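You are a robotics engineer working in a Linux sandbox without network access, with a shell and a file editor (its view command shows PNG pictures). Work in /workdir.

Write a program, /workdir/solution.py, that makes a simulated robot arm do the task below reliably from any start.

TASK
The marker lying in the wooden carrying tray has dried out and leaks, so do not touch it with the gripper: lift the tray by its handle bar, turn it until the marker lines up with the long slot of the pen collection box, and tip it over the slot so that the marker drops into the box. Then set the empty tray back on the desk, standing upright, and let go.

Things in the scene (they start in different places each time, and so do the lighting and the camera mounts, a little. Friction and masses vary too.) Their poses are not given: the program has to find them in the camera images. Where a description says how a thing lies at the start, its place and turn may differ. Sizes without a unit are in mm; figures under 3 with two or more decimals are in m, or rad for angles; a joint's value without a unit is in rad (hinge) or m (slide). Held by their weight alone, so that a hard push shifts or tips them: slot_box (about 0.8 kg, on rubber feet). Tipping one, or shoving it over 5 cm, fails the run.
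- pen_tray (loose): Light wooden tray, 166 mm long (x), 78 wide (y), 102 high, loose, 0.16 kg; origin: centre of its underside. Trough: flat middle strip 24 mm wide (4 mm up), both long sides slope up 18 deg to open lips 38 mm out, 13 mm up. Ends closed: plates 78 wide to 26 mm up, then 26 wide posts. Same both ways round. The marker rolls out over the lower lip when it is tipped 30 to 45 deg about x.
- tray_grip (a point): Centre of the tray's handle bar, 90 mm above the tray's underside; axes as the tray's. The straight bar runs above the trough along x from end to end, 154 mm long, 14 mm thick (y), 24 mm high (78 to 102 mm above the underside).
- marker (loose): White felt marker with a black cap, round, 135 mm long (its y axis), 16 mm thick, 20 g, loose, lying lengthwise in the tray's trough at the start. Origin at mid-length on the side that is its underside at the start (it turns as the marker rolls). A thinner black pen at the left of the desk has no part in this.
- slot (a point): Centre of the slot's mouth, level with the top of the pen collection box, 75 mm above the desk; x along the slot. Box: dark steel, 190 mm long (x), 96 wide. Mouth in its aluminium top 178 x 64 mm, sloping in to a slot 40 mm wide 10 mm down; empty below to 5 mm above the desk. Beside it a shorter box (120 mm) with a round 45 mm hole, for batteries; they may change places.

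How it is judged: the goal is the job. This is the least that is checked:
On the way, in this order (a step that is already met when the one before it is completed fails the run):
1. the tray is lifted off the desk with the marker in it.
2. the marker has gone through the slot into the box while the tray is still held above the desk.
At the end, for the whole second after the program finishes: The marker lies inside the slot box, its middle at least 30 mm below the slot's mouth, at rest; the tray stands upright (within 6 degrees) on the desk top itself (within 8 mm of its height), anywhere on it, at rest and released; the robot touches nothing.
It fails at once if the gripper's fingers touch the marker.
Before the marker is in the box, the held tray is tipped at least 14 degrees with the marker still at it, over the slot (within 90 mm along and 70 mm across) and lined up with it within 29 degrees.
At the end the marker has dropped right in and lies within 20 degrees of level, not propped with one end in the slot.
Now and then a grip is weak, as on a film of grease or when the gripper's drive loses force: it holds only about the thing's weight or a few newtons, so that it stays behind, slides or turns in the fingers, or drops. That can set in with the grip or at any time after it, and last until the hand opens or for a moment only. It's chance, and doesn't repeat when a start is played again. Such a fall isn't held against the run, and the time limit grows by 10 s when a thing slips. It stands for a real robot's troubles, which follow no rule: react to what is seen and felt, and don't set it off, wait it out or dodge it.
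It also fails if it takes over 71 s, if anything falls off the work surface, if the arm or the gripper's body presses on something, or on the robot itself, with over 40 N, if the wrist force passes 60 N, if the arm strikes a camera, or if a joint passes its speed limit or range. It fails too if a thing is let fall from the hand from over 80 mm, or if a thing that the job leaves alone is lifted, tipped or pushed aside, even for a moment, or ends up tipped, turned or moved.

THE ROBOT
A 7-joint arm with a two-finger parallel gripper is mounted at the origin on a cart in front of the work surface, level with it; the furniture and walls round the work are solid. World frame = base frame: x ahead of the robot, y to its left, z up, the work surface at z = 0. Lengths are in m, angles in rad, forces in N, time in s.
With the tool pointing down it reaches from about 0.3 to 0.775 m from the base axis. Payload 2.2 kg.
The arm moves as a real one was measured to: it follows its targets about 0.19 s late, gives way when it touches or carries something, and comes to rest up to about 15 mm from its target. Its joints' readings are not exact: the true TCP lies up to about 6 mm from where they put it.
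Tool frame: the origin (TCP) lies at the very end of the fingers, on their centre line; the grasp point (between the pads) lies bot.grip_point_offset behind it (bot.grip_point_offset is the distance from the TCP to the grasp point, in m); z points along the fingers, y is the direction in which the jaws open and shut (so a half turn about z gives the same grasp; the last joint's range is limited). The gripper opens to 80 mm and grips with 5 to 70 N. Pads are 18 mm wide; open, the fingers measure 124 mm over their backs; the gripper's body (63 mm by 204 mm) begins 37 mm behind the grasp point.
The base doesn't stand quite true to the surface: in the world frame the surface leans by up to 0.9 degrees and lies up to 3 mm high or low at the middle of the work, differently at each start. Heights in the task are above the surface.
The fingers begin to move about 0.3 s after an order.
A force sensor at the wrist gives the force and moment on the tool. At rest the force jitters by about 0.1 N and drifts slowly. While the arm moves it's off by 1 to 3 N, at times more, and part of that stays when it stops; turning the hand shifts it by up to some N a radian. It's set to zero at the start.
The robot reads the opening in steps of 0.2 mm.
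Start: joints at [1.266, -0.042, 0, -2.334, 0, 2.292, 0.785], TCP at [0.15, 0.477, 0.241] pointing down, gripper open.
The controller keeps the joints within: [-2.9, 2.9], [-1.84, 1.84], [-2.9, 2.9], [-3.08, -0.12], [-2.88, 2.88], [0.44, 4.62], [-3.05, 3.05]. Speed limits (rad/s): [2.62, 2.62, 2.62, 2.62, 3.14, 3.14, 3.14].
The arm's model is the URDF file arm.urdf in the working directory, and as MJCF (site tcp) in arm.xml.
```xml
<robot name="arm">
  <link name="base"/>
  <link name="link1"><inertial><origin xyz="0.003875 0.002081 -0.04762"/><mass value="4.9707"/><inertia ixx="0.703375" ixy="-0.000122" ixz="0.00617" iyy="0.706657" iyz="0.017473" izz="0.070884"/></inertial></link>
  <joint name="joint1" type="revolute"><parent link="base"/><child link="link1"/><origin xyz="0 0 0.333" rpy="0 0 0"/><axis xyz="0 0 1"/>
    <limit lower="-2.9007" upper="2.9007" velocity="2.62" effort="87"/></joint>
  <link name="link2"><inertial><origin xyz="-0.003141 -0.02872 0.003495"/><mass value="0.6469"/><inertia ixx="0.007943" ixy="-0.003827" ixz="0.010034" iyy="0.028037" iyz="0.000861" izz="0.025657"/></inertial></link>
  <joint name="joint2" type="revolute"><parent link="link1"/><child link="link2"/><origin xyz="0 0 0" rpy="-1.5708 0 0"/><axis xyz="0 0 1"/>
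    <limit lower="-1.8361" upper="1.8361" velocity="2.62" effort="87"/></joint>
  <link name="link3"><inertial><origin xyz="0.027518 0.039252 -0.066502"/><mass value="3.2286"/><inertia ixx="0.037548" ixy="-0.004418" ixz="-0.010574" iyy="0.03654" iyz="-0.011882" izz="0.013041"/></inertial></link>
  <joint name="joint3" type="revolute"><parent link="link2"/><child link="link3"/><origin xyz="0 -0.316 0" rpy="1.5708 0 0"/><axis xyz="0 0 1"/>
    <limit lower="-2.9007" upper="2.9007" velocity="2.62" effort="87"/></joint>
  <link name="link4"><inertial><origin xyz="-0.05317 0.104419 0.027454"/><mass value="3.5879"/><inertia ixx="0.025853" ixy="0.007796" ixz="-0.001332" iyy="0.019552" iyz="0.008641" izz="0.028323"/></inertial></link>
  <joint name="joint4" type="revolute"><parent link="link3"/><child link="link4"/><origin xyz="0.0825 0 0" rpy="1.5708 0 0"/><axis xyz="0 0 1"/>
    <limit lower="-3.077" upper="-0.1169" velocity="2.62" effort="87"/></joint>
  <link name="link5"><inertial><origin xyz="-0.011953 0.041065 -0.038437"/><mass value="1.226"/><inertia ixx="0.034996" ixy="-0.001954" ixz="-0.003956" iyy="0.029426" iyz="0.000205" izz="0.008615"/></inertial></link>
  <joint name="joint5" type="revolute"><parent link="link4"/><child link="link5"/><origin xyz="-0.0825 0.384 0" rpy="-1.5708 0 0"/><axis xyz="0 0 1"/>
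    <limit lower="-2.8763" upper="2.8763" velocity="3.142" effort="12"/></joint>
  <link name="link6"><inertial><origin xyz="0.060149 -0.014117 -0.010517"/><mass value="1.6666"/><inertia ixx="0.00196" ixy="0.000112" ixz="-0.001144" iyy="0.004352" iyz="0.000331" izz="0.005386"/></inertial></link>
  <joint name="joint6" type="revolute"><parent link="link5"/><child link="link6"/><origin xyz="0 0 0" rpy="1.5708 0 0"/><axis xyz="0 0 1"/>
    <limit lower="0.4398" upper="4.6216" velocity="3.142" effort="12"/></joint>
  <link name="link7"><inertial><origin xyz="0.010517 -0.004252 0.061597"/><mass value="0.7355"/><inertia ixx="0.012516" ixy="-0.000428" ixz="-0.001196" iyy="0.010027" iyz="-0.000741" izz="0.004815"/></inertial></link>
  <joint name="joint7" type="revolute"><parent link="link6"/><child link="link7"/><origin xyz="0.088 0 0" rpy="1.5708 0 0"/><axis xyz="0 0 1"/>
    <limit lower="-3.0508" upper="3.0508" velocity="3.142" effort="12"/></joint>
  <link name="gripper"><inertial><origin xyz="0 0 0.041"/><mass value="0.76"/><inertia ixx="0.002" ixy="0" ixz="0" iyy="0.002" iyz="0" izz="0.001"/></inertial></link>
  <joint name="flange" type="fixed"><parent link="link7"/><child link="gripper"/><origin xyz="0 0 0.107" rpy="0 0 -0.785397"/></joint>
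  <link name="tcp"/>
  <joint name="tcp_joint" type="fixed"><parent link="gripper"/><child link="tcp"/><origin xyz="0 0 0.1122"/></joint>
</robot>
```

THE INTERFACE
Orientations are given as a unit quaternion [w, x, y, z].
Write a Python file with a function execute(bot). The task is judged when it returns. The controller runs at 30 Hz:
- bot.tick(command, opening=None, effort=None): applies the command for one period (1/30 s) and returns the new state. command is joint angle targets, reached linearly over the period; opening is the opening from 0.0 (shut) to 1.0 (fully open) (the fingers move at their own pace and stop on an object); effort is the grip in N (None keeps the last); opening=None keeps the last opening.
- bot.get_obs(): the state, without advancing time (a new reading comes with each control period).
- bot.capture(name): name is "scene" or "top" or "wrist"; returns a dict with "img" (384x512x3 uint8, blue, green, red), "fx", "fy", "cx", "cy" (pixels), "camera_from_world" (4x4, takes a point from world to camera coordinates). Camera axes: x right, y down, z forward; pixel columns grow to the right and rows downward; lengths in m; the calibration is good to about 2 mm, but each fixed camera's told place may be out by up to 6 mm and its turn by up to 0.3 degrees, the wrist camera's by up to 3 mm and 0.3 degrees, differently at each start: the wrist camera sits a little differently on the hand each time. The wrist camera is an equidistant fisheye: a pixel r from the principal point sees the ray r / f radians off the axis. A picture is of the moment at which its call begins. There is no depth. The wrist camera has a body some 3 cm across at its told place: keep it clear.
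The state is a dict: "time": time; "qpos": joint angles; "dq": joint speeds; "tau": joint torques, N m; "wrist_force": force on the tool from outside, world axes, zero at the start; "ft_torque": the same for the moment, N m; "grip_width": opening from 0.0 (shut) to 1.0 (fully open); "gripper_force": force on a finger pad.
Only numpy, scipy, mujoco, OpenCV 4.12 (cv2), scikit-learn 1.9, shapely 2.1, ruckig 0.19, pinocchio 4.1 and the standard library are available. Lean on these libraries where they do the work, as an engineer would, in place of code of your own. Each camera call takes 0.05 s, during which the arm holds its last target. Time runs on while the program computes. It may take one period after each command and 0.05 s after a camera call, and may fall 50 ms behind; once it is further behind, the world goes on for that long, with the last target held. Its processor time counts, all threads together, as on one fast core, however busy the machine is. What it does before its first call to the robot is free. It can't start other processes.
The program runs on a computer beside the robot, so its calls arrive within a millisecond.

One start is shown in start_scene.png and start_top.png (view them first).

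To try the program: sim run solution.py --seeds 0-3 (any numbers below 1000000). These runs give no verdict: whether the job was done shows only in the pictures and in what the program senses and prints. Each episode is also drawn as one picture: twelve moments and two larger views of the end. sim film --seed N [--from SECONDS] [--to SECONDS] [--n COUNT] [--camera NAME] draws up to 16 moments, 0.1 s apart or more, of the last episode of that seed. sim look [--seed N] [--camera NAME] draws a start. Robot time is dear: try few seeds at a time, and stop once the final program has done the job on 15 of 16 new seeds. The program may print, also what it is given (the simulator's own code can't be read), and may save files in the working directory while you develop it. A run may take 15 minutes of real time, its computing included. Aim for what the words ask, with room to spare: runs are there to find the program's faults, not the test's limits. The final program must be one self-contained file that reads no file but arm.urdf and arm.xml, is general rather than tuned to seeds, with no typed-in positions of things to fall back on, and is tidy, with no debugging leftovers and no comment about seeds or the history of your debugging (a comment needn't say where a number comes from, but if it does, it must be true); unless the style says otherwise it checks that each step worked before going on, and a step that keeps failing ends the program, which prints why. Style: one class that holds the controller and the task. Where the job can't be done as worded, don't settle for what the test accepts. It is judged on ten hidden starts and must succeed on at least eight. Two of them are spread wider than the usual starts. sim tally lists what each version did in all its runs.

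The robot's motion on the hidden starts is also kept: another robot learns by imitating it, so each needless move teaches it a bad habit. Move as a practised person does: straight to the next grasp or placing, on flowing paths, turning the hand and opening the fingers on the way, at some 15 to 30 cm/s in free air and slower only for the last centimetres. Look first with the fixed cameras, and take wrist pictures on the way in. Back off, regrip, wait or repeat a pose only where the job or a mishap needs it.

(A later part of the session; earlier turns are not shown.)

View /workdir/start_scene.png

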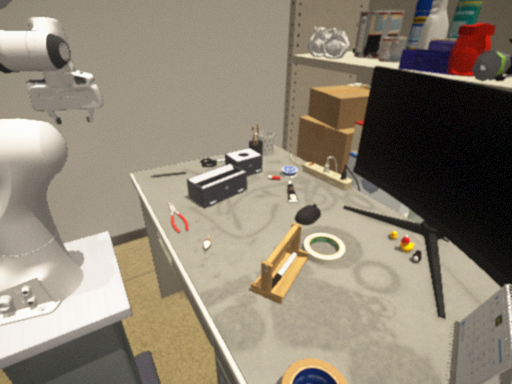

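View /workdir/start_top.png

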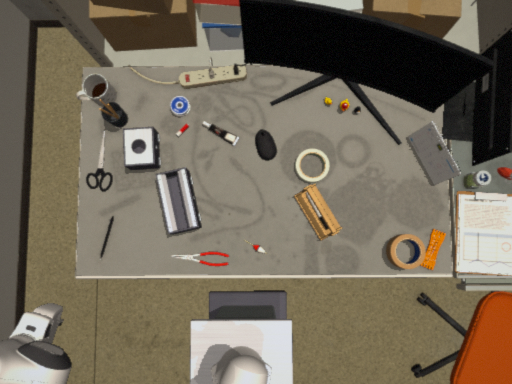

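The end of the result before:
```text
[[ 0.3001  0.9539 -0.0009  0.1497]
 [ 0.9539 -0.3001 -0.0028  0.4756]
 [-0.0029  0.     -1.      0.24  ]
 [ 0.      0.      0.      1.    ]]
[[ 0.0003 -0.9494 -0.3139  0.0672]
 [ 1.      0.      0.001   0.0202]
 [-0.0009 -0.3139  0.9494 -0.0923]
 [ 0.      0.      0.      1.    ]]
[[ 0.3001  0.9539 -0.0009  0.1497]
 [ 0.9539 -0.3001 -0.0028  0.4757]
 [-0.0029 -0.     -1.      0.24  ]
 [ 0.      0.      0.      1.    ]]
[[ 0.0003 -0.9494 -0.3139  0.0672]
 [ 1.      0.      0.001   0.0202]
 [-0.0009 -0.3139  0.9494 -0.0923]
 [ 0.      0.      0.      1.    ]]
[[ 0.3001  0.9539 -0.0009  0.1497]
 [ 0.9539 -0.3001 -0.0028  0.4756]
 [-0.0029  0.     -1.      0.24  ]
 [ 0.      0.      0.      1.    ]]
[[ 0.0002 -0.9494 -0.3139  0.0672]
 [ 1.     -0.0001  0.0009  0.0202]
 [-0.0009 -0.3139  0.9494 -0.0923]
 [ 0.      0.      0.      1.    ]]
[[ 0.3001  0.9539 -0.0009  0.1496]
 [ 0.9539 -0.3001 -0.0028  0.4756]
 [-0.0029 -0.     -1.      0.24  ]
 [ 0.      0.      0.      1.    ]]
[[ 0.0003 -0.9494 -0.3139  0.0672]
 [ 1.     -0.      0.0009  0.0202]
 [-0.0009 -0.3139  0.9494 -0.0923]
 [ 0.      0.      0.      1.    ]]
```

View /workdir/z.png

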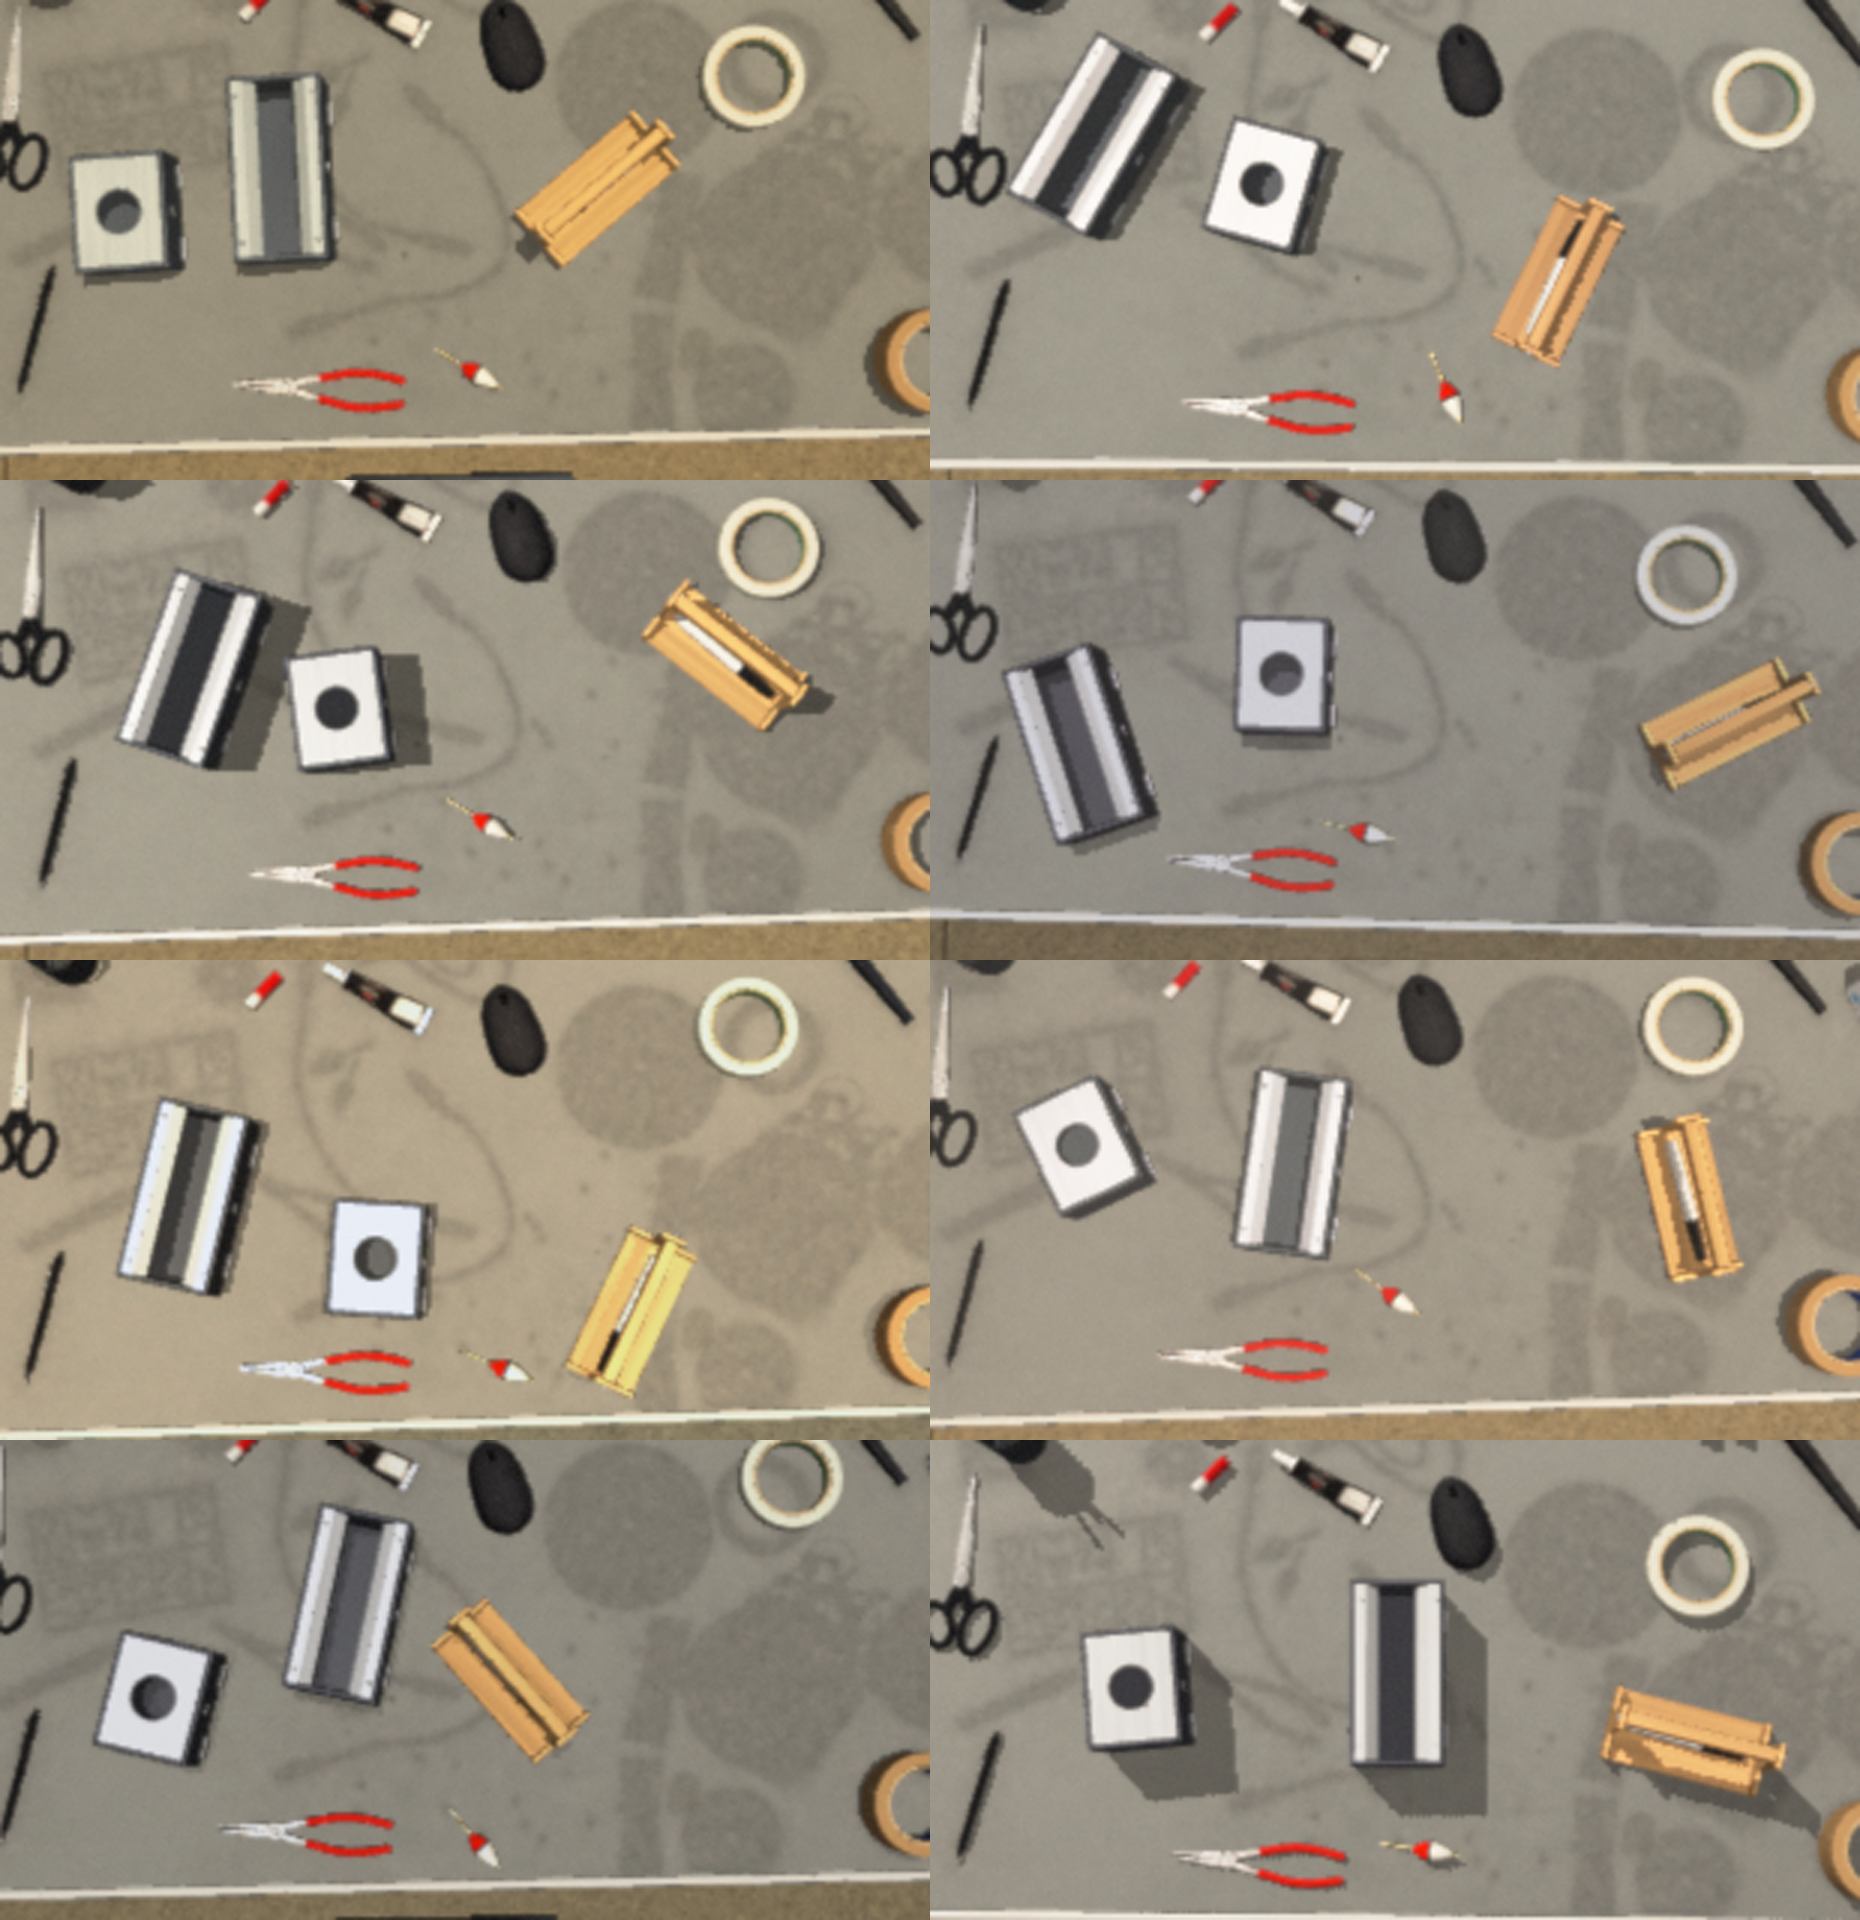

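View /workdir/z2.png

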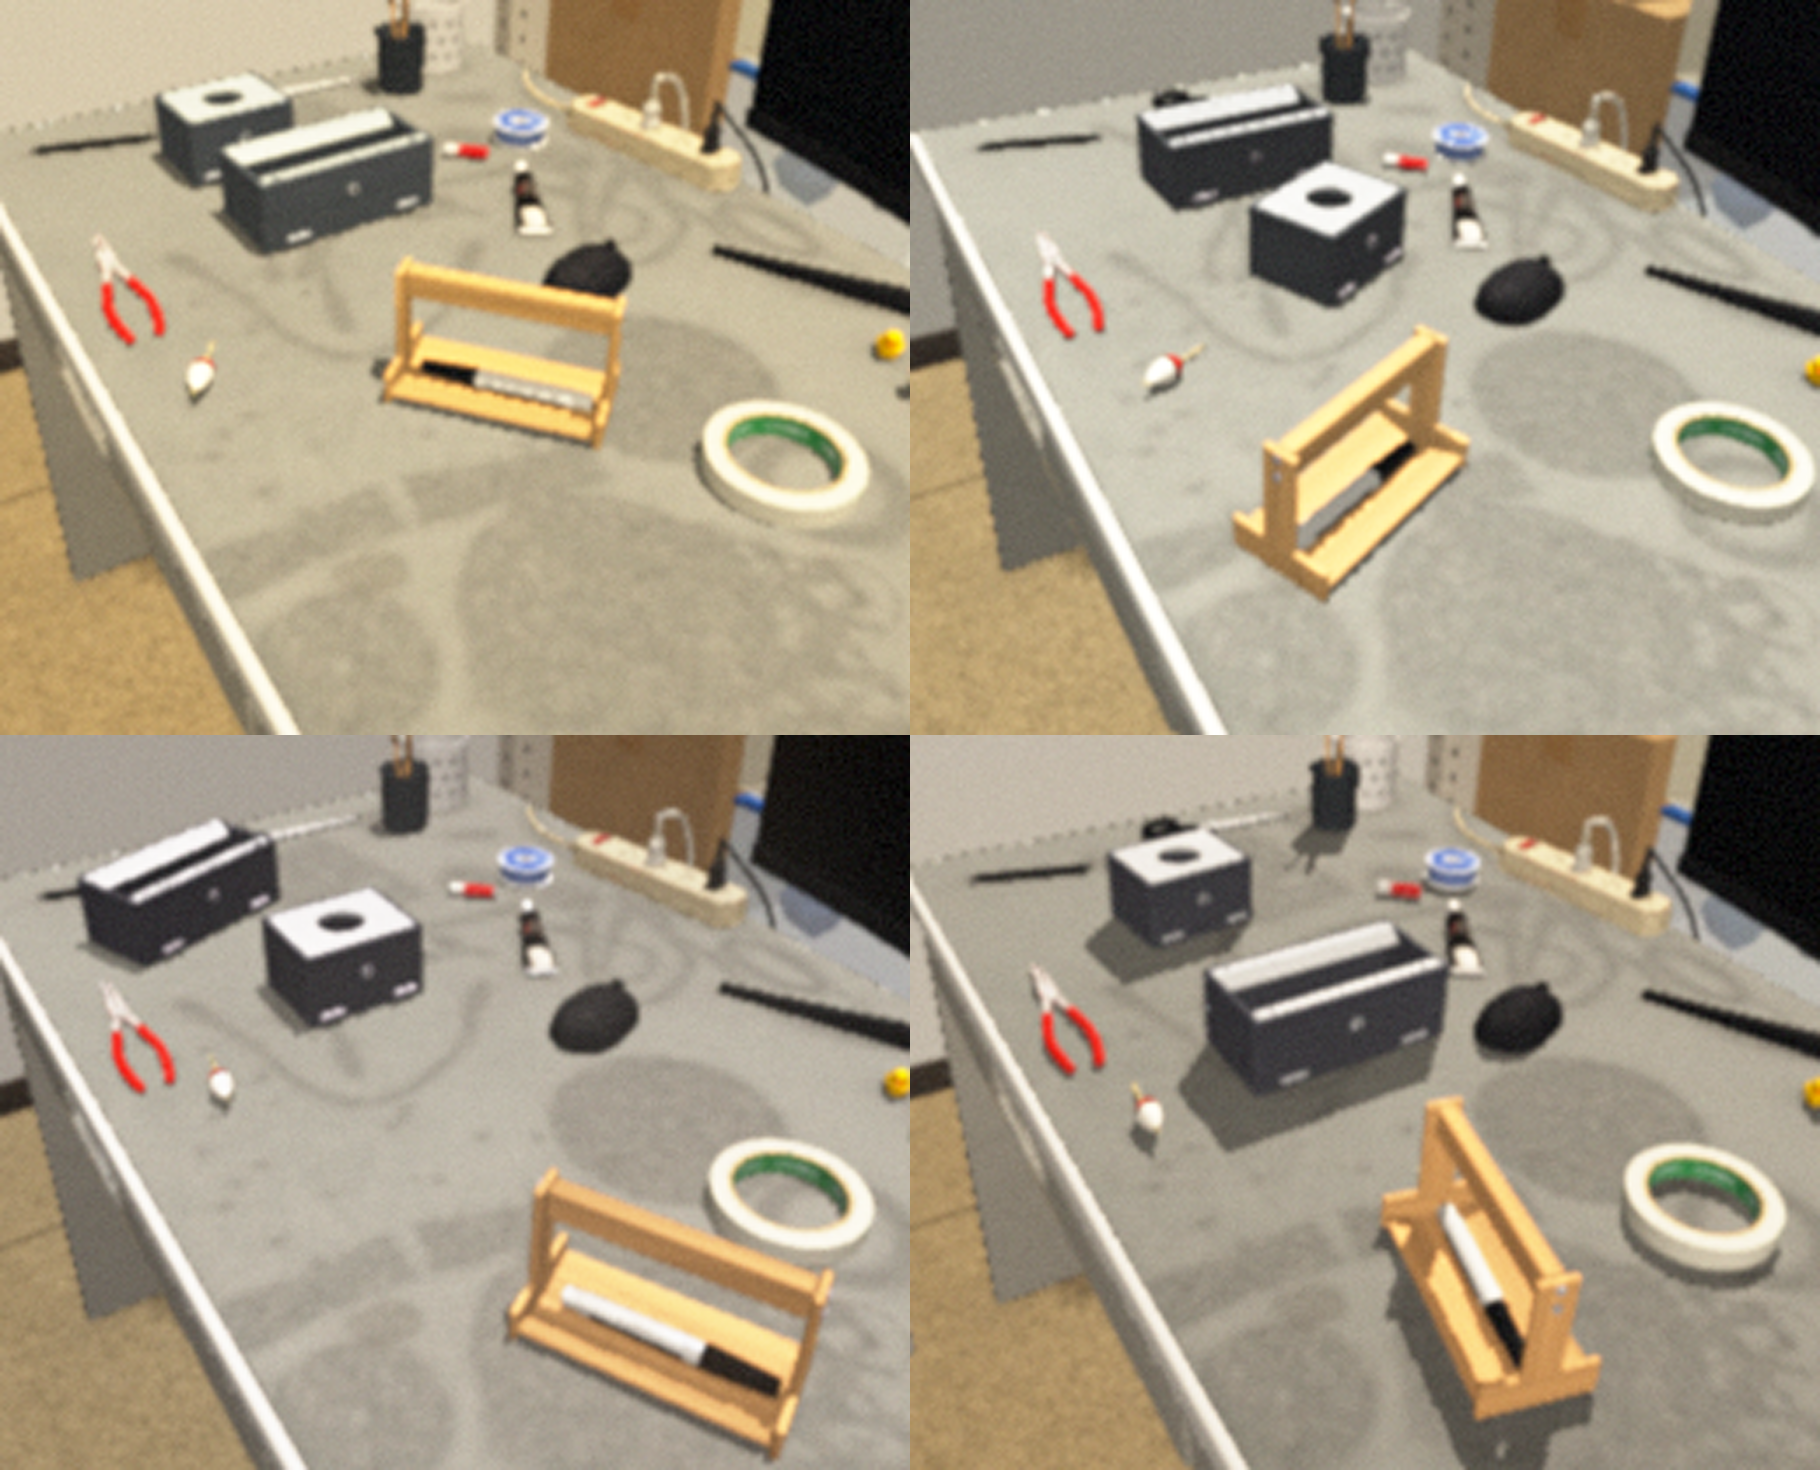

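```bash
cd /workdir; cat > vis.py <<'E'
import itertools
import cv2
import numpy as np
from scipy.optimize import least_squares
from scipy.spatial.transform import Rotation

cv2.setNumThreads(1)

def pose(xyz=(0, 0, 0), yaw=0.0, roll=0.0):
    T = np.eye(4)
    T[:3, :3] = Rotation.from_euler("ZX", [yaw, roll]).as_matrix()
    T[:3, 3] = xyz
    return T

def apply(T, pts):
    return pts @ T[:3, :3].T + T[:3, 3]

def yaw_of(T):
    return np.arctan2(T[1, 0], T[0, 0])

def block(centre, size, roll=0.0):
    return pose(np.array(centre) / 1000, roll=roll), np.array(size) / 2000

def grid(xs, ys, zs):
    return np.stack(np.meshgrid(xs, ys, zs, indexing="ij"), -1).reshape(-1, 3)

def line(a, b, step=0.008):
    a, b = np.array(a, float), np.array(b, float)
    n = max(1, round(np.linalg.norm(b - a) / step))
    pts = a + np.outer((np.arange(n) + 0.5) / n, b - a)
    return np.hstack([pts, np.tile((b - a) / np.linalg.norm(b - a), (n, 1))])

def block_edges(blocks):
    edges = []
    for T, half in blocks:
        for a, b in itertools.combinations(grid((-1, 1), (-1, 1), (-1, 1)), 2):
            if (a != b).sum() == 1:
                edges.append(line(apply(T, a * half), apply(T, b * half)))
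    return np.vstack(edges)

def first_hit(blocks, T, eye, rays):
    nearest = np.full(len(rays), np.inf)
    for B, half in blocks:
        local = np.linalg.inv(T @ B)
        o, d = apply(local, eye)[:, None], local[:3, :3] @ rays.T + 1e-12
        a, b = (-half[:, None] - o) / d, (half[:, None] - o) / d
        near, far = np.minimum(a, b).max(0), np.maximum(a, b).min(0)
        nearest = np.where((near < far) & (far > 0), np.minimum(nearest, near), nearest)
    return nearest

TRAY = [block((0, 0, 90), (154, 14, 24)), block((0, 0, 2), (154, 24, 4))]
for s in (-1, 1):
    TRAY += [block((80 * s, 0, 13), (6, 78, 26)), block((80 * s, 0, 64), (6, 26, 76)),
             block((0, 25.6 * s, 6.5), (154, 27.5, 4), roll=s * np.radians(18))]
TRAY_EDGES = block_edges(TRAY)

def strip_edges():
    edges = []
    for s in (-1, 1):
        ring = np.array([(-89, 20, -10), (89, 20, -10), (89, 32, 0), (92, 45, 0), (-92, 45, 0), (-89, 32, 0)]) * (1, s, 1) / 1000
        ring = ring[::s]
        edges += [line(a, b, 0.008 if abs(a[0] - b[0]) > 0.1 else 0.003) for a, b in zip(ring, np.roll(ring, -1, 0))]
    return np.vstack(edges)
STRIP_EDGES = strip_edges()

class View:
    def __init__(self, shot, fisheye=False, occluders=()):
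        self.img = shot["img"]
        self.f, self.c = np.array([shot["fx"], shot["fy"]]), np.array([shot["cx"], shot["cy"]])
        self.T = np.array(shot["camera_from_world"])
        self.eye = np.linalg.inv(self.T)[:3, 3]
        self.fisheye, self.occluders = fisheye, list(occluders)
        bgr = self.img.astype(np.float32)
        self.light = np.log(bgr.mean(2) + 20)
        b, g, r = cv2.split(bgr)
        self.wood = (np.minimum(r, 1.4 * g) - b) / (r + b + 20)
    def project(self, pts):
        p = apply(self.T, pts)
        r = np.hypot(p[:, 0], p[:, 1]) + 1e-12
        k = np.arctan2(r, p[:, 2]) / r if self.fisheye else 1 / np.maximum(p[:, 2], 1e-6)
        return p[:, :2] * k[:, None] * self.f + self.c
    def sample(self, channel, uv):
        uv = uv.astype(np.float32)
        return cv2.remap(channel, uv if uv.ndim == 3 else uv[None], None, cv2.INTER_LINEAR, borderMode=cv2.BORDER_REPLICATE).reshape(uv.shape[:-1])
    def sees(self, pts):
        uv = self.project(pts)
        ok = ((uv > 4) & (uv < np.array(self.img.shape[1::-1]) - 5)).all(1)
        for blocks, T in self.occluders:
            ok &= first_hit(blocks, T, self.eye, pts - self.eye) > 1
        return ok

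def tray_outline(view, T):
    pts, along = apply(T, TRAY_EDGES[:, :3]), TRAY_EDGES[:, 3:] @ T[:3, :3].T
    side = np.cross(along, pts - view.eye)
    side *= 0.0007 / np.linalg.norm(side, axis=1, keepdims=True)
    left, right = (np.isfinite(first_hit(TRAY, T, view.eye, pts + s * side - view.eye)) for s in (1, -1))
    keep = (left != right) & view.sees(pts)
    return TRAY_EDGES[keep], np.where(left, 1, -1)[keep], view.wood, 0.03

def strip_outline(view, T):
    keep = view.sees(apply(T, STRIP_EDGES[:, :3]))
    return STRIP_EDGES[keep], np.ones(keep.sum()), view.light, 0.06

def match_edges(view, T, outline, reach):
    edges, polarity, channel, contrast = outline(view, T)
    if not len(edges):
        return np.zeros((0, 3)), np.zeros((0, 2)), np.zeros(0), 0
    pts = edges[:, :3]
    uv = view.project(apply(T, pts))
    tangent = view.project(apply(T, pts + 0.001 * edges[:, 3:])) - uv
    inward = np.stack([tangent[:, 1], -tangent[:, 0]], 1) * (polarity / np.linalg.norm(tangent, axis=1))[:, None]
    px = int(np.ceil(reach * view.f[0] / np.linalg.norm(T[:3, 3] - view.eye))) + 1
    steps = np.arange(-px - 1, px + 1.1, 0.5)
    profile = view.sample(channel, uv[:, None] + steps[:, None] * inward[:, None])
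    rise, steps = (profile[:, 4:] - profile[:, :-4]) / 2, steps[2:-2]
    best = (rise * (1 - 0.5 * (steps / px) ** 2)).argmax(1).clip(2, len(steps) - 3)
    window = best[:, None] + np.arange(-2, 3)
    w = np.take_along_axis(rise, window, 1).clip(1e-6) ** 2
    shift = (w * steps[window]).sum(1) / w.sum(1)
    found = w[:, 2] > contrast ** 2
    return pts[found], inward[found], ((uv * inward).sum(1) + shift)[found], len(pts)

def fit(views, guess, outline, sigma, reaches):
    sigma = np.array(sigma)
    def moved(x):
        T = guess.copy()
        T[:3, 3] += guess[:3, :3] @ (x[:3] * sigma[:3])
        T[:3, :3] = guess[:3, :3] @ cv2.Rodrigues(x[3:] * sigma[3:])[0]
        return T
    x = np.zeros(6)
    for reach in reaches:
        matches = [match_edges(v, moved(x), outline, reach) for v in views]
        def errors(x):
            T = moved(x)
            return np.concatenate([(v.project(apply(T, p)) * n).sum(1) - d for v, (p, n, d, _) in zip(views, matches)] + [x])
        x = least_squares(errors, x, loss="cauchy" if reach < 0.006 else "soft_l1", max_nfev=6).x
    agree = (np.abs(errors(x)[:-6]) < 1.5).sum()
    return moved(x), agree / max(40, sum(m[3] for m in matches))

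CELL = 0.004
def search(view, channel, height, template, count):
    xs, ys = np.arange(0.15, 0.9, CELL), np.arange(-0.65, 0.65, CELL)
    plan = view.sample(channel, view.project(grid(xs, ys, height)).reshape(len(xs), len(ys), 2))
    u = np.arange(-30, 31) * CELL
    X, Y = np.meshgrid(u, u, indexing="ij")
    yaws = np.radians(np.arange(-90, 90, 7.5))
    scores = np.stack([cv2.filter2D(plan, -1, template(np.abs(X * np.cos(a) + Y * np.sin(a)), np.abs(Y * np.cos(a) - X * np.sin(a))).astype(np.float32)) for a in yaws])
    best, turn = scores.max(0), scores.argmax(0)
    found = []
    for _ in range(count):
        i, j = np.unravel_index(best.argmax(), best.shape)
        found.append((xs[i], ys[j], yaws[turn[i, j]], best[i,j]))
        cv2.circle(best, (int(j), int(i)), 15, -1e9, -1)
    return found

def contrast(bright, dark):
    return bright / bright.sum() - dark / dark.sum()
def tray_template(x, y):
    inside = (x < 0.083) & (y < 0.039)
    return contrast(inside, (x < 0.105) & (y < 0.06) & ~inside)
def slot_template(x, y):
    strips = (x < 0.089) & (y > 0.021) & (y < 0.044)
    return contrast(strips, (x < 0.089) & (y < 0.018)) + contrast(strips, (x < 0.097) & (y < 0.05) & ((x > 0.091) | (y > 0.045)))
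E
cat > t1.py <<'E'
import pickle,glob,os,time
from vis import *
np.set_printoptions(precision=3,suppress=True)
fs=sorted(glob.glob('data/s_*.pkl'),key=os.path.getmtime)
out=[]
def crop(v,T,outline,half,z=5):
    c=v.project(apply(T,np.array([[0,0,0.03 if outline is tray_outline else 0]])))[0].astype(int)
    im=cv2.resize(cv2.getRectSubPix(v.img,(2*half+1,2*half+1),tuple(map(float,c))),None,fx=z,fy=z,interpolation=cv2.INTER_CUBIC)
    for p in v.project(apply(T,outline(v,T)[0][:,:3])):
        cv2.circle(im,tuple(((p-c+half+.5)*z).astype(int).tolist()),1,(255,0,0),-1)
    return cv2.resize(im,(320,320))
for f in fs:
    d=pickle.load(open(f,'rb')); t=time.process_time()
    top,sc=View(d['top']),View(d['scene'])
    S=[.02,.02,.003,.005,.005,.15]
    R=[]
    for ch,h,z,tpl,ol in((top.wood,.02,0,tray_template,tray_outline),(top.light,.072,.075,slot_template,strip_outline)):
        r=[]
        for x,y,a,s in search(top,ch,h,tpl,3):
            T,q=fit([top],pose((x,y,z),a),ol,S,(.012,.008,.004))
            T2,q2=fit([sc],T,ol,S,(.015,.008,.004))
            r.append((q,T,T2)); print('  ',np.array([x,y,a,s]),'top',T[:3,3],round(yaw_of(T),3),round(q,2),'sc',T2[:3,3]-T[:3,3],round(yaw_of(T2),3),round(q2,2))
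        R.append(r[0])
    print(f,time.process_time()-t)
    out.append(np.hstack([crop(top,R[0][1],tray_outline,40),crop(sc,R[0][2],tray_outline,55),crop(top,R[1][1],strip_outline,40)]))
cv2.imwrite('z.png',np.vstack([np.hstack(out[i:i+2]) for i in range(0,12,2)]))
E
python3 t1.py
```

View /workdir/z.png

```text
   [ 0.546 -0.162 -0.916  0.239] top [ 0.547 -0.161 -0.001] -0.877 1.0 sc [ 0.006 -0.008  0.   ] -0.876 0.99
   [ 0.386 -0.594 -0.131  0.212] top [ 0.39  -0.589 -0.   ] -0.061 0.17 sc [0. 0. 0.] -0.061 0.0
   [ 0.326 -0.59   0.     0.145] top [ 0.333 -0.6    0.   ] 0.218 0.3 sc [0. 0. 0.] 0.218 0.0
   [0.566 0.166 0.    1.209] top [0.568 0.167 0.075] 0.036 0.99 sc [ 0.003 -0.01   0.001] 0.017 0.75
   [ 0.898 -0.322 -1.571  1.05 ] top [ 0.902 -0.32   0.075] -1.62 0.31 sc [-0.003  0.004 -0.003] -1.612 0.24
   [ 0.874 -0.442  1.178  1.034] top [ 0.873 -0.451  0.074] 1.209 0.44 sc [0.012 0.006 0.001] 1.309 0.47
data/s_37ecb9.pkl 2.820531314
   [ 0.39  -0.598  0.     0.225] top [ 0.404 -0.593 -0.   ] 0.22 0.15 sc [0. 0. 0.] 0.22 0.0
   [ 0.486 -0.174 -0.393  0.205] top [ 0.485 -0.175 -0.   ] -0.454 0.99 sc [-0.002  0.001  0.005] -0.465 1.0
   [ 0.35  -0.65  -1.571  0.161] top [ 0.343 -0.645 -0.   ] -1.735 0.33 sc [0.002 0.003 0.   ] -1.77 0.12
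   [ 0.63   0.31  -0.524  1.619] top [0.633 0.308 0.075] -0.504 0.99 sc [-0.023 -0.044  0.028] -0.51 0.75
   [ 0.602  0.254 -0.524  1.141] top [0.603 0.253 0.074] -0.504 0.48 sc [-0.025 -0.043  0.026] -0.524 0.4
   [ 0.686  0.278 -0.524  1.075] top [0.685 0.28  0.075] -0.508 0.5 sc [-0.024  0.018  0.003] -0.484 0.22
data/s_9c269c.pkl 2.5732416650000003
   [ 0.382 -0.626 -0.785  0.229] top [ 0.391 -0.636  0.   ] -0.859 0.16 sc [0. 0. 0.] -0.859 0.0
   [ 0.442 -0.238  0.393  0.199] top [ 0.443 -0.24   0.   ] 0.382 0.99 sc [ 0.001  0.009 -0.008] 0.4 1.0
   [ 0.326 -0.598  0.     0.137] top [ 0.337 -0.61   0.001] 0.18 0.28 sc [0. 0. 0.] 0.18 0.0
   [0.578 0.25  0.    1.532] top [0.58  0.252 0.075] 0.024 0.99 sc [-0.006 -0.005  0.002] 0.058 0.73
   [ 0.878 -0.466  1.178  1.006] top [ 0.88  -0.467  0.075] 1.211 0.48 sc [0.004 0.003 0.   ] 1.182 0.48
   [0.638 0.254 0.    0.973] top [0.638 0.253 0.074] 0.02 0.49 sc [-0.021 -0.001  0.001] 0.086 0.63
data/s_9d78ce.pkl 2.628309497
   [ 0.394 -0.598 -0.131  0.224] top [ 0.397 -0.597 -0.   ] -0.1 0.22 sc [0. 0. 0.] -0.1 0.0
   [ 0.574 -0.294  0.916  0.192] top [ 0.575 -0.295  0.   ] 0.866 0.96 sc [-0.009  0.001 -0.003] 0.864 1.0
   [ 0.334 -0.594  0.     0.15 ] top [ 0.341 -0.602  0.   ] 0.201 0.25 sc [0. 0. 0.] 0.201 0.0
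   [ 0.57   0.27  -0.393  1.591] top [0.573 0.269 0.075] -0.349 0.99 sc [-0.008  0.007  0.001] -0.372 0.63
   [ 0.63   0.246 -0.393  1.059] top [0.631 0.248 0.075] -0.352 0.48 sc [-0.016  0.004  0.005] -0.373 0.48
   [ 0.51   0.294 -0.393  1.031] top [0.521 0.288 0.075] -0.351 0.5 sc [0.013 0.006 0.   ] -0.294 0.53
data/s_9963d2.pkl 2.6417082180000016
   [ 0.382 -0.594 -0.131  0.242] top [ 0.391 -0.592 -0.   ] -0.111 0.26 sc [0. 0. 0.] -0.111 0.0
   [ 0.614 -0.266 -0.916  0.187] top [ 0.616 -0.268 -0.005] -0.924 0.98 sc [0.004 0.001 0.001] -0.94 0.99
   [ 0.322 -0.59   0.     0.149] top [ 0.334 -0.602  0.   ] 0.206 0.25 sc [0. 0. 0.] 0.206 0.0
   [ 0.414  0.298 -0.262  1.45 ] top [0.413 0.299 0.074] -0.27 0.99 sc [-0.003 -0.009  0.007] -0.267 0.7
   [ 0.898 -0.33  -1.571  1.16 ] top [ 0.905 -0.327  0.075] -1.651 0.33 sc [0.013 0.005 0.001] -1.844 0.49
   [ 0.874 -0.454  1.178  1.128] top [ 0.876 -0.459  0.075] 1.23 0.44 sc [ 0.003 -0.002  0.001] 1.298 0.5
data/s_358012.pkl 2.5237011109999994
   [ 0.378 -0.598 -0.131  0.25 ] top [ 0.386 -0.595 -0.   ] -0.07 0.16 sc [0. 0. 0.] -0.07 0.0
   [ 0.538 -0.25  -0.654  0.205] top [ 0.536 -0.252 -0.002] -0.701 0.98 sc [0.004 0.001 0.006] -0.694 1.0
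   [ 0.338 -0.65  -1.571  0.165] top [ 0.333 -0.643 -0.   ] -1.739 0.33 sc [0. 0. 0.] -1.739 0.0
   [0.542 0.018 0.    1.322] top [0.544 0.018 0.066] -0.027 0.99 sc [-0.001 -0.003  0.013] -0.019 0.83
   [ 0.898 -0.326 -1.571  1.179] top [ 0.903 -0.32   0.075] -1.623 0.39 sc [0.001 0.004 0.003] -1.558 0.37
   [ 0.874 -0.446  1.178  1.078] top [ 0.873 -0.454  0.075] 1.211 0.48 sc [0.014 0.    0.001] 1.278 0.56
data/s_37895b.pkl 2.6494176829999994
   [ 0.382 -0.622 -0.785  0.203] top [ 0.392 -0.633 -0.   ] -0.788 0.17 sc [0. 0. 0.] -0.788 0.0
   [ 0.51  -0.378 -1.047  0.196] top [ 0.511 -0.38  -0.001] -1.089 1.0 sc [0.002 0.008 0.003] -1.085 1.0
   [ 0.542 -0.43  -1.047  0.116] top [ 0.54  -0.436 -0.   ] -1.091 0.34 sc [ 0.01  -0.006  0.002] -1.097 0.27
   [0.47  0.306 0.393 1.291] top [0.47  0.306 0.075] 0.351 0.99 sc [-0.001 -0.004  0.01 ] 0.364 0.79
   [ 0.182 -0.006 -1.571  0.874] top [ 0.185 -0.002  0.076] -1.536 0.33 sc [-0.01  -0.139  0.073] -1.587 0.29
   [ 0.878 -0.462  1.178  0.857] top [ 0.881 -0.466  0.075] 1.202 0.4 sc [0.007 0.003 0.001] 1.196 0.51
data/s_5b4315.pkl 2.6005669069999975
   [ 0.502 -0.086  0.654  0.248] top [ 0.503 -0.088 -0.001] 0.706 1.0 sc [-0.004 -0.     0.003] 0.721 0.99
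   [ 0.394 -0.598 -0.131  0.227] top [ 0.398 -0.594 -0.   ] -0.014 0.2 sc [0. 0. 0.] -0.014 0.0
   [ 0.334 -0.594  0.     0.161] top [ 0.341 -0.604  0.   ] 0.221 0.34 sc [0. 0. 0.] 0.221 0.0
   [ 0.578  0.078 -0.262  1.281] top [0.58  0.078 0.074] -0.219 0.99 sc [-0.011 -0.014  0.01 ] -0.208 0.73
   [ 0.878 -0.462  1.178  1.057] top [ 0.879 -0.467  0.075] 1.202 0.39 sc [-0.001  0.002 -0.001] 1.215 0.34
   [ 0.854 -0.518  1.178  0.95 ] top [ 0.857 -0.52   0.076] 1.158 0.46 sc [-0.003  0.004  0.   ] 1.176 0.47
data/s_9f3125.pkl 2.5550775100000003
   [ 0.374 -0.626 -0.654  0.244] top [ 0.38 -0.63  0.  ] -0.537 0.28 sc [0. 0. 0.] -0.537 0.0
   [ 0.322 -0.594  0.     0.146] top [ 0.321 -0.607  0.   ] 0.159 0.2 sc [0. 0. 0.] 0.159 0.0
   [ 0.398 -0.198 -0.524  0.144] top [ 0.398 -0.2   -0.001] -0.479 0.96 sc [0.006 0.003 0.   ] -0.476 0.76
   [ 0.53   0.262 -0.262  1.575] top [0.53  0.262 0.074] -0.246 0.98 sc [ 0.    -0.003  0.002] -0.271 0.67
   [ 0.878 -0.458  1.178  1.12 ] top [ 0.877 -0.466  0.075] 1.181 0.51 sc [ 0.012  0.003 -0.001] 1.208 0.3
   [ 0.59   0.246 -0.262  1.02 ] top [0.59  0.247 0.074] -0.243 0.48 sc [0.018 0.005 0.002] -0.035 0.46
data/s_14f73a.pkl 2.632660027
   [ 0.394 -0.598 -0.131  0.243] top [ 0.399 -0.595 -0.   ] -0.095 0.23 sc [0. 0. 0.] -0.095 0.0
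   [ 0.638 -0.238  0.785  0.198] top [ 0.642 -0.24  -0.001] 0.768 0.97 sc [-0.007  0.003  0.001] 0.769 1.0
   [ 0.334 -0.594  0.     0.166] top [ 0.343 -0.603  0.   ] 0.199 0.27 sc [0. 0. 0.] 0.199 0.0
   [ 0.59   0.198 -0.393  1.532] top [0.59  0.198 0.073] -0.438 0.99 sc [-0.009  0.005  0.001] -0.441 0.71
   [ 0.882 -0.458  1.178  1.093] top [ 0.885 -0.462  0.075] 1.226 0.56 sc [-0.001  0.005  0.   ] 1.247 0.46
   [ 0.646  0.174 -0.393  1.019] top [0.642 0.173 0.074] -0.439 0.53 sc [-0.019  0.011 -0.   ] -0.495 0.44
data/s_cfe884.pkl 2.6793853620000014
   [ 0.386 -0.594 -0.131  0.216] top [ 0.393 -0.592 -0.   ] -0.102 0.22 sc [0. 0. 0.] -0.102 0.0
   [ 0.502 -0.35   0.131  0.184] top [ 0.503 -0.354 -0.001] 0.191 0.97 sc [ 0.006  0.003 -0.   ] 0.191 1.0
   [ 0.326 -0.598  0.131  0.136] top [ 0.336 -0.604  0.001] 0.225 0.31 sc [0. 0. 0.] 0.225 0.0
   [ 0.55   0.07  -0.131  1.117] top [0.55  0.07  0.074] -0.166 1.0 sc [-0.002 -0.005  0.011] -0.166 0.75
   [ 0.874 -0.454  1.178  0.988] top [ 0.874 -0.463  0.076] 1.196 0.45 sc [ 0.007 -0.005  0.   ] 1.225 0.47
   [ 0.898 -0.33  -1.571  0.929] top [ 0.901 -0.324  0.075] -1.574 0.25 sc [ 0.008  0.018 -0.015] -1.491 0.33
data/s_0e759e.pkl 2.633218659999997
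   [ 0.382 -0.598  0.     0.224] top [ 0.392 -0.595 -0.   ] 0.236 0.12 sc [0. 0. 0.] 0.236 0.0
   [ 0.466 -0.318  1.309  0.223] top [ 0.468 -0.32  -0.001] 1.335 1.0 sc [ 0.004  0.001 -0.004] 1.327 1.0
   [ 0.338 -0.65  -1.571  0.171] top [ 0.334 -0.646 -0.   ] -1.726 0.32 sc [0. 0. 0.] -1.726 0.0
   [ 0.53  -0.014  0.     1.565] top [ 0.532 -0.016  0.066] 0.013 1.0 sc [0.004 0.003 0.002] 0.009 0.94
   [ 0.898 -0.334 -1.571  1.101] top [ 0.904 -0.326  0.075] -1.69 0.41 sc [0.013 0.007 0.   ] -1.881 0.41
   [ 0.594 -0.014  0.     1.002] top [ 0.608 -0.014  0.021] 0.021 0.52 sc [-0.005  0.008 -0.001] -0.03 0.25
data/s_a572af.pkl 2.582235432000001
```

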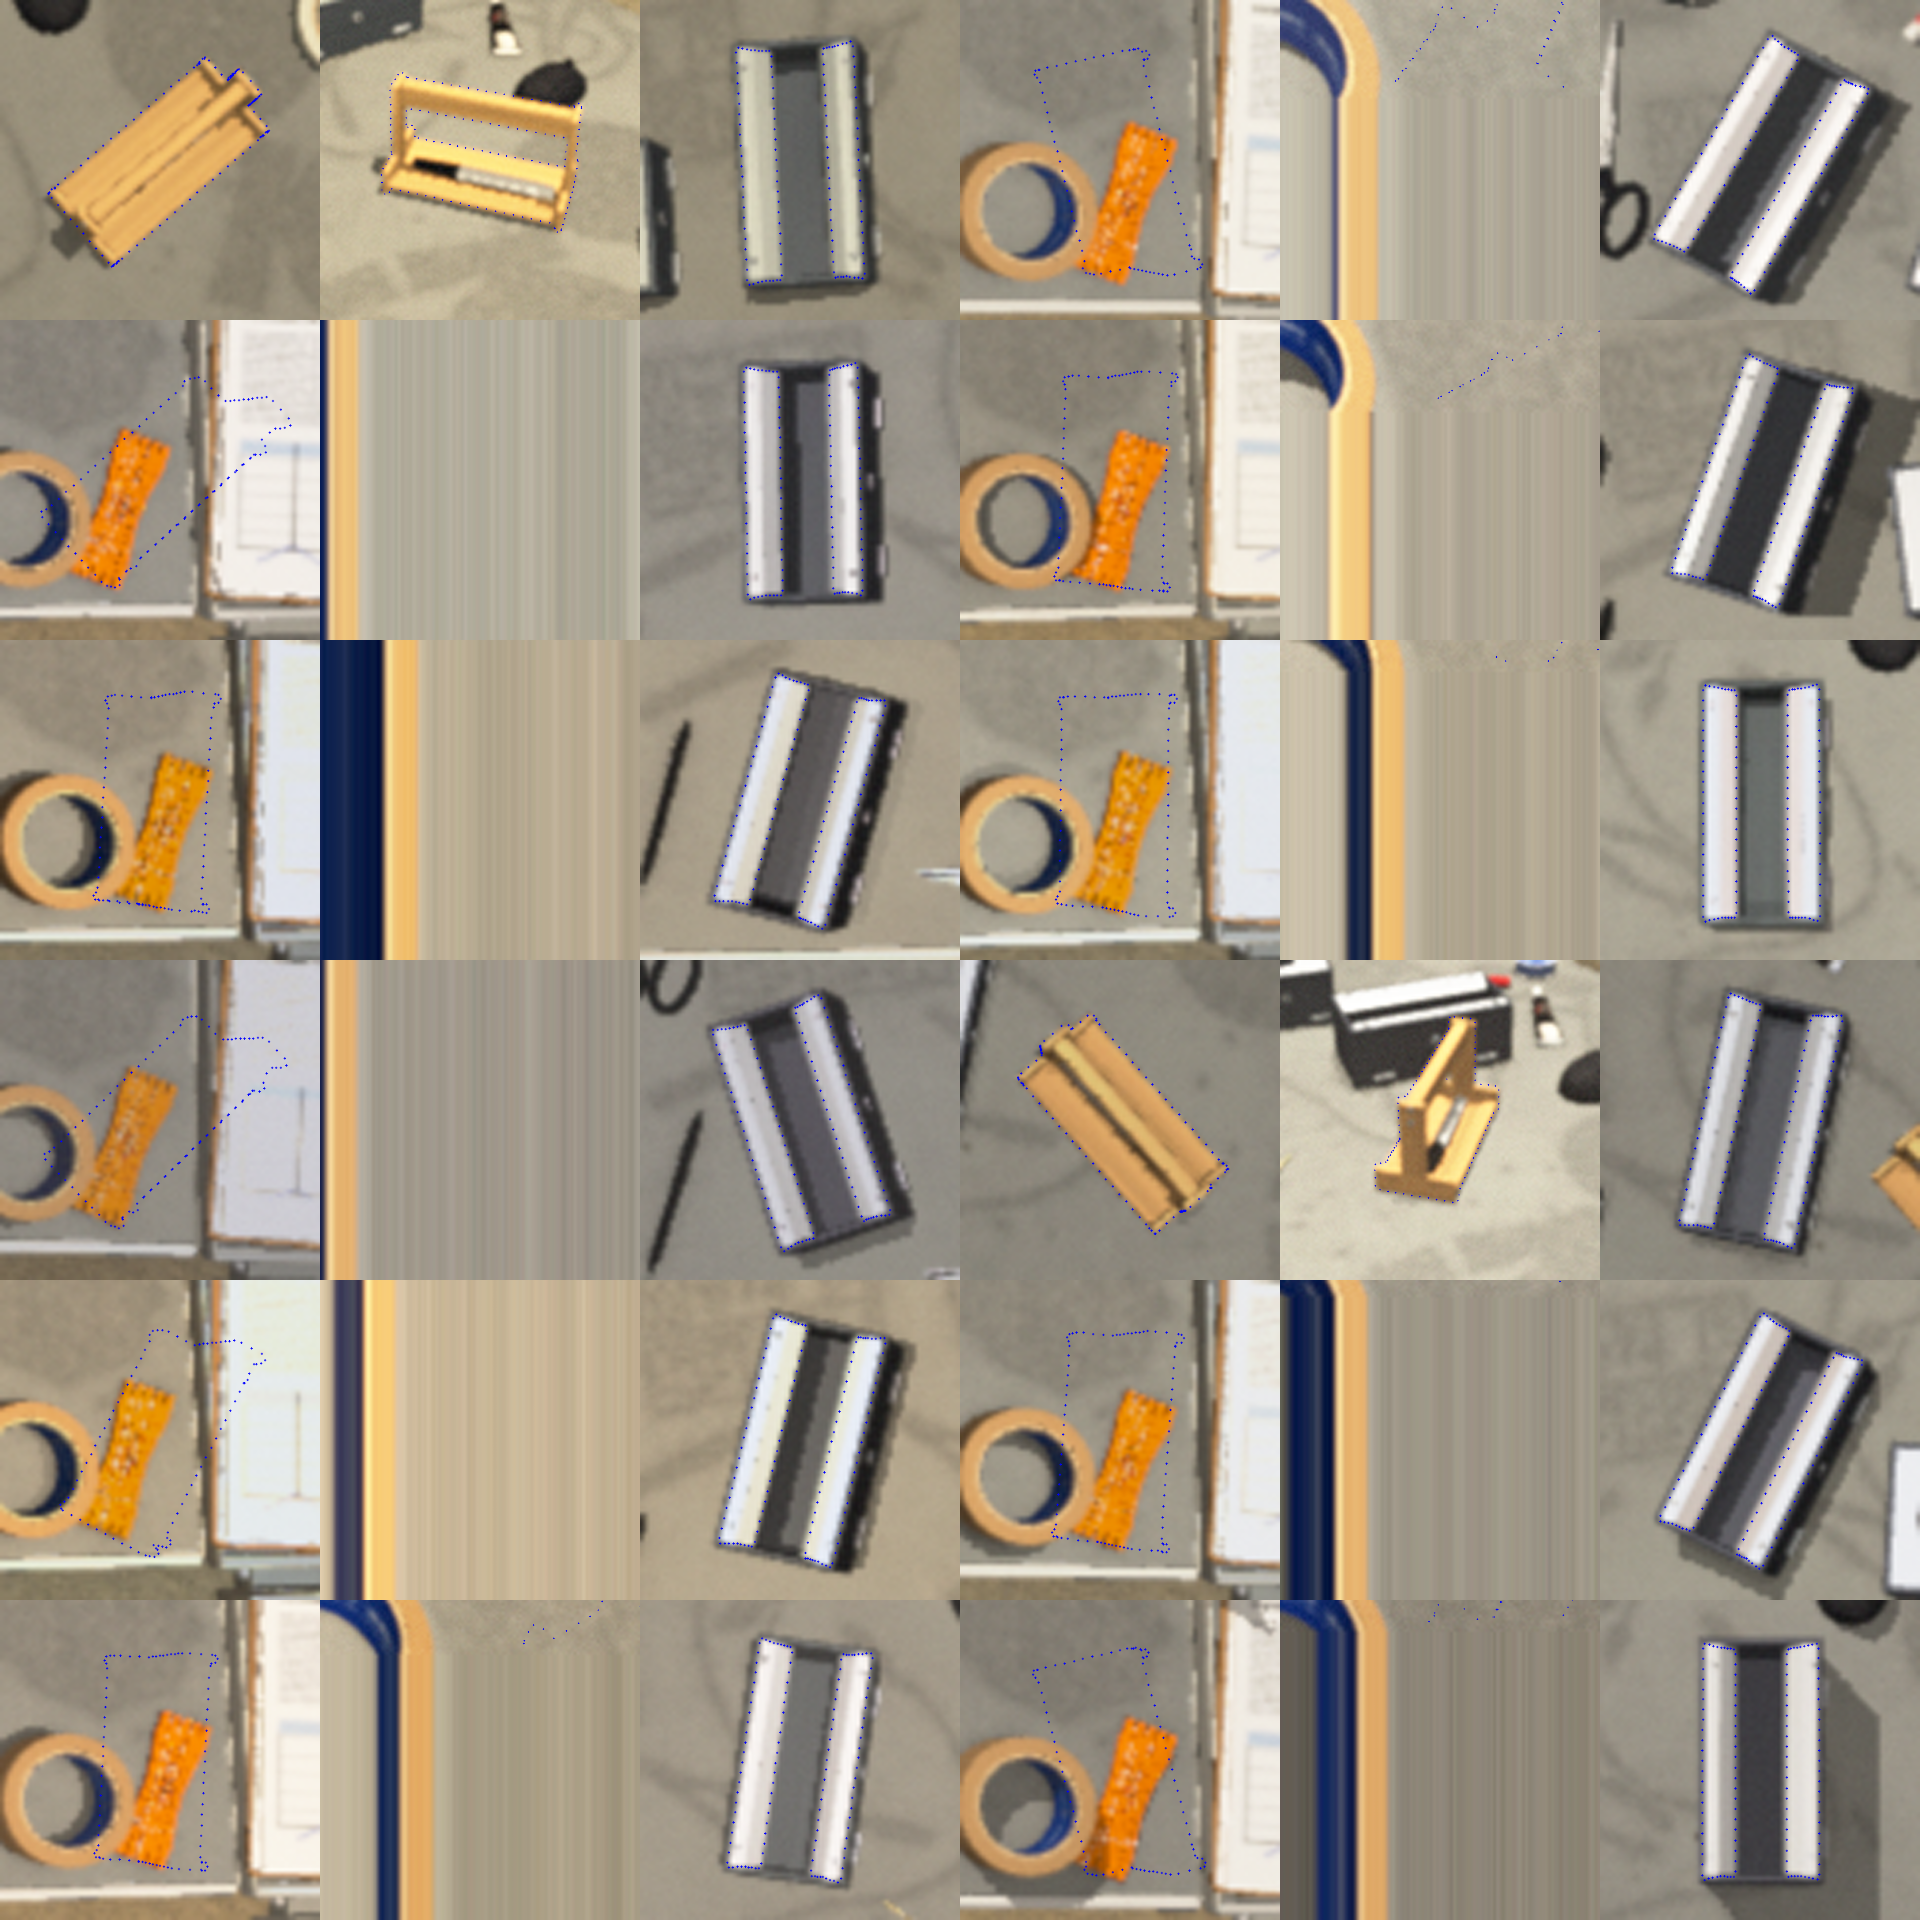

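```bash
cd /workdir; cat > t2.py <<'E'
import pickle,glob,os,time,cProfile,pstats
from vis import *
d=pickle.load(open('data/s_37ecb9.pkl','rb'))
def go():
    top=View(d['top'])
    x,y,a,s=search(top,top.wood,.02,tray_template,3)[0]
    for i in range(5): fit([top],pose((x,y,0),a),tray_outline,[.02,.02,.003,.005,.005,.15],(.012,.008,.004))
t=time.process_time();w=time.time();go();print(time.process_time()-t,time.time()-w,len(TRAY_EDGES))
cProfile.run('go()','p');pstats.Stats('p').sort_stats('cumtime').print_stats(18)
E
python3 t2.py; env | grep -i thread; python3 -c "import threadpoolctl,numpy,scipy.linalg;print(threadpoolctl.threadpool_info())"
```

```text
1.314825987 1.210801124572754 596
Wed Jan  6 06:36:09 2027    p

         51544 function calls (51474 primitive calls) in 1.243 seconds

   Ordered by: cumulative time
   List reduced from 240 to 18 due to restriction <18>

   ncalls  tottime  percall  cumtime  percall filename:lineno(function)
        1    0.000    0.000    1.243    1.243 {built-in method builtins.exec}
        1    0.000    0.000    1.243    1.243 <string>:1(<module>)
        1    0.001    0.001    1.243    1.243 /workdir/t2.py:4(go)
        1    0.005    0.005    0.894    0.894 /workdir/vis.py:141(search)
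       24    0.855    0.036    0.855    0.036 {filter2D}
        5    0.001    0.000    0.331    0.066 /workdir/vis.py:123(fit)
      510    0.012    0.000    0.117    0.000 /workdir/vis.py:133(errors)
```

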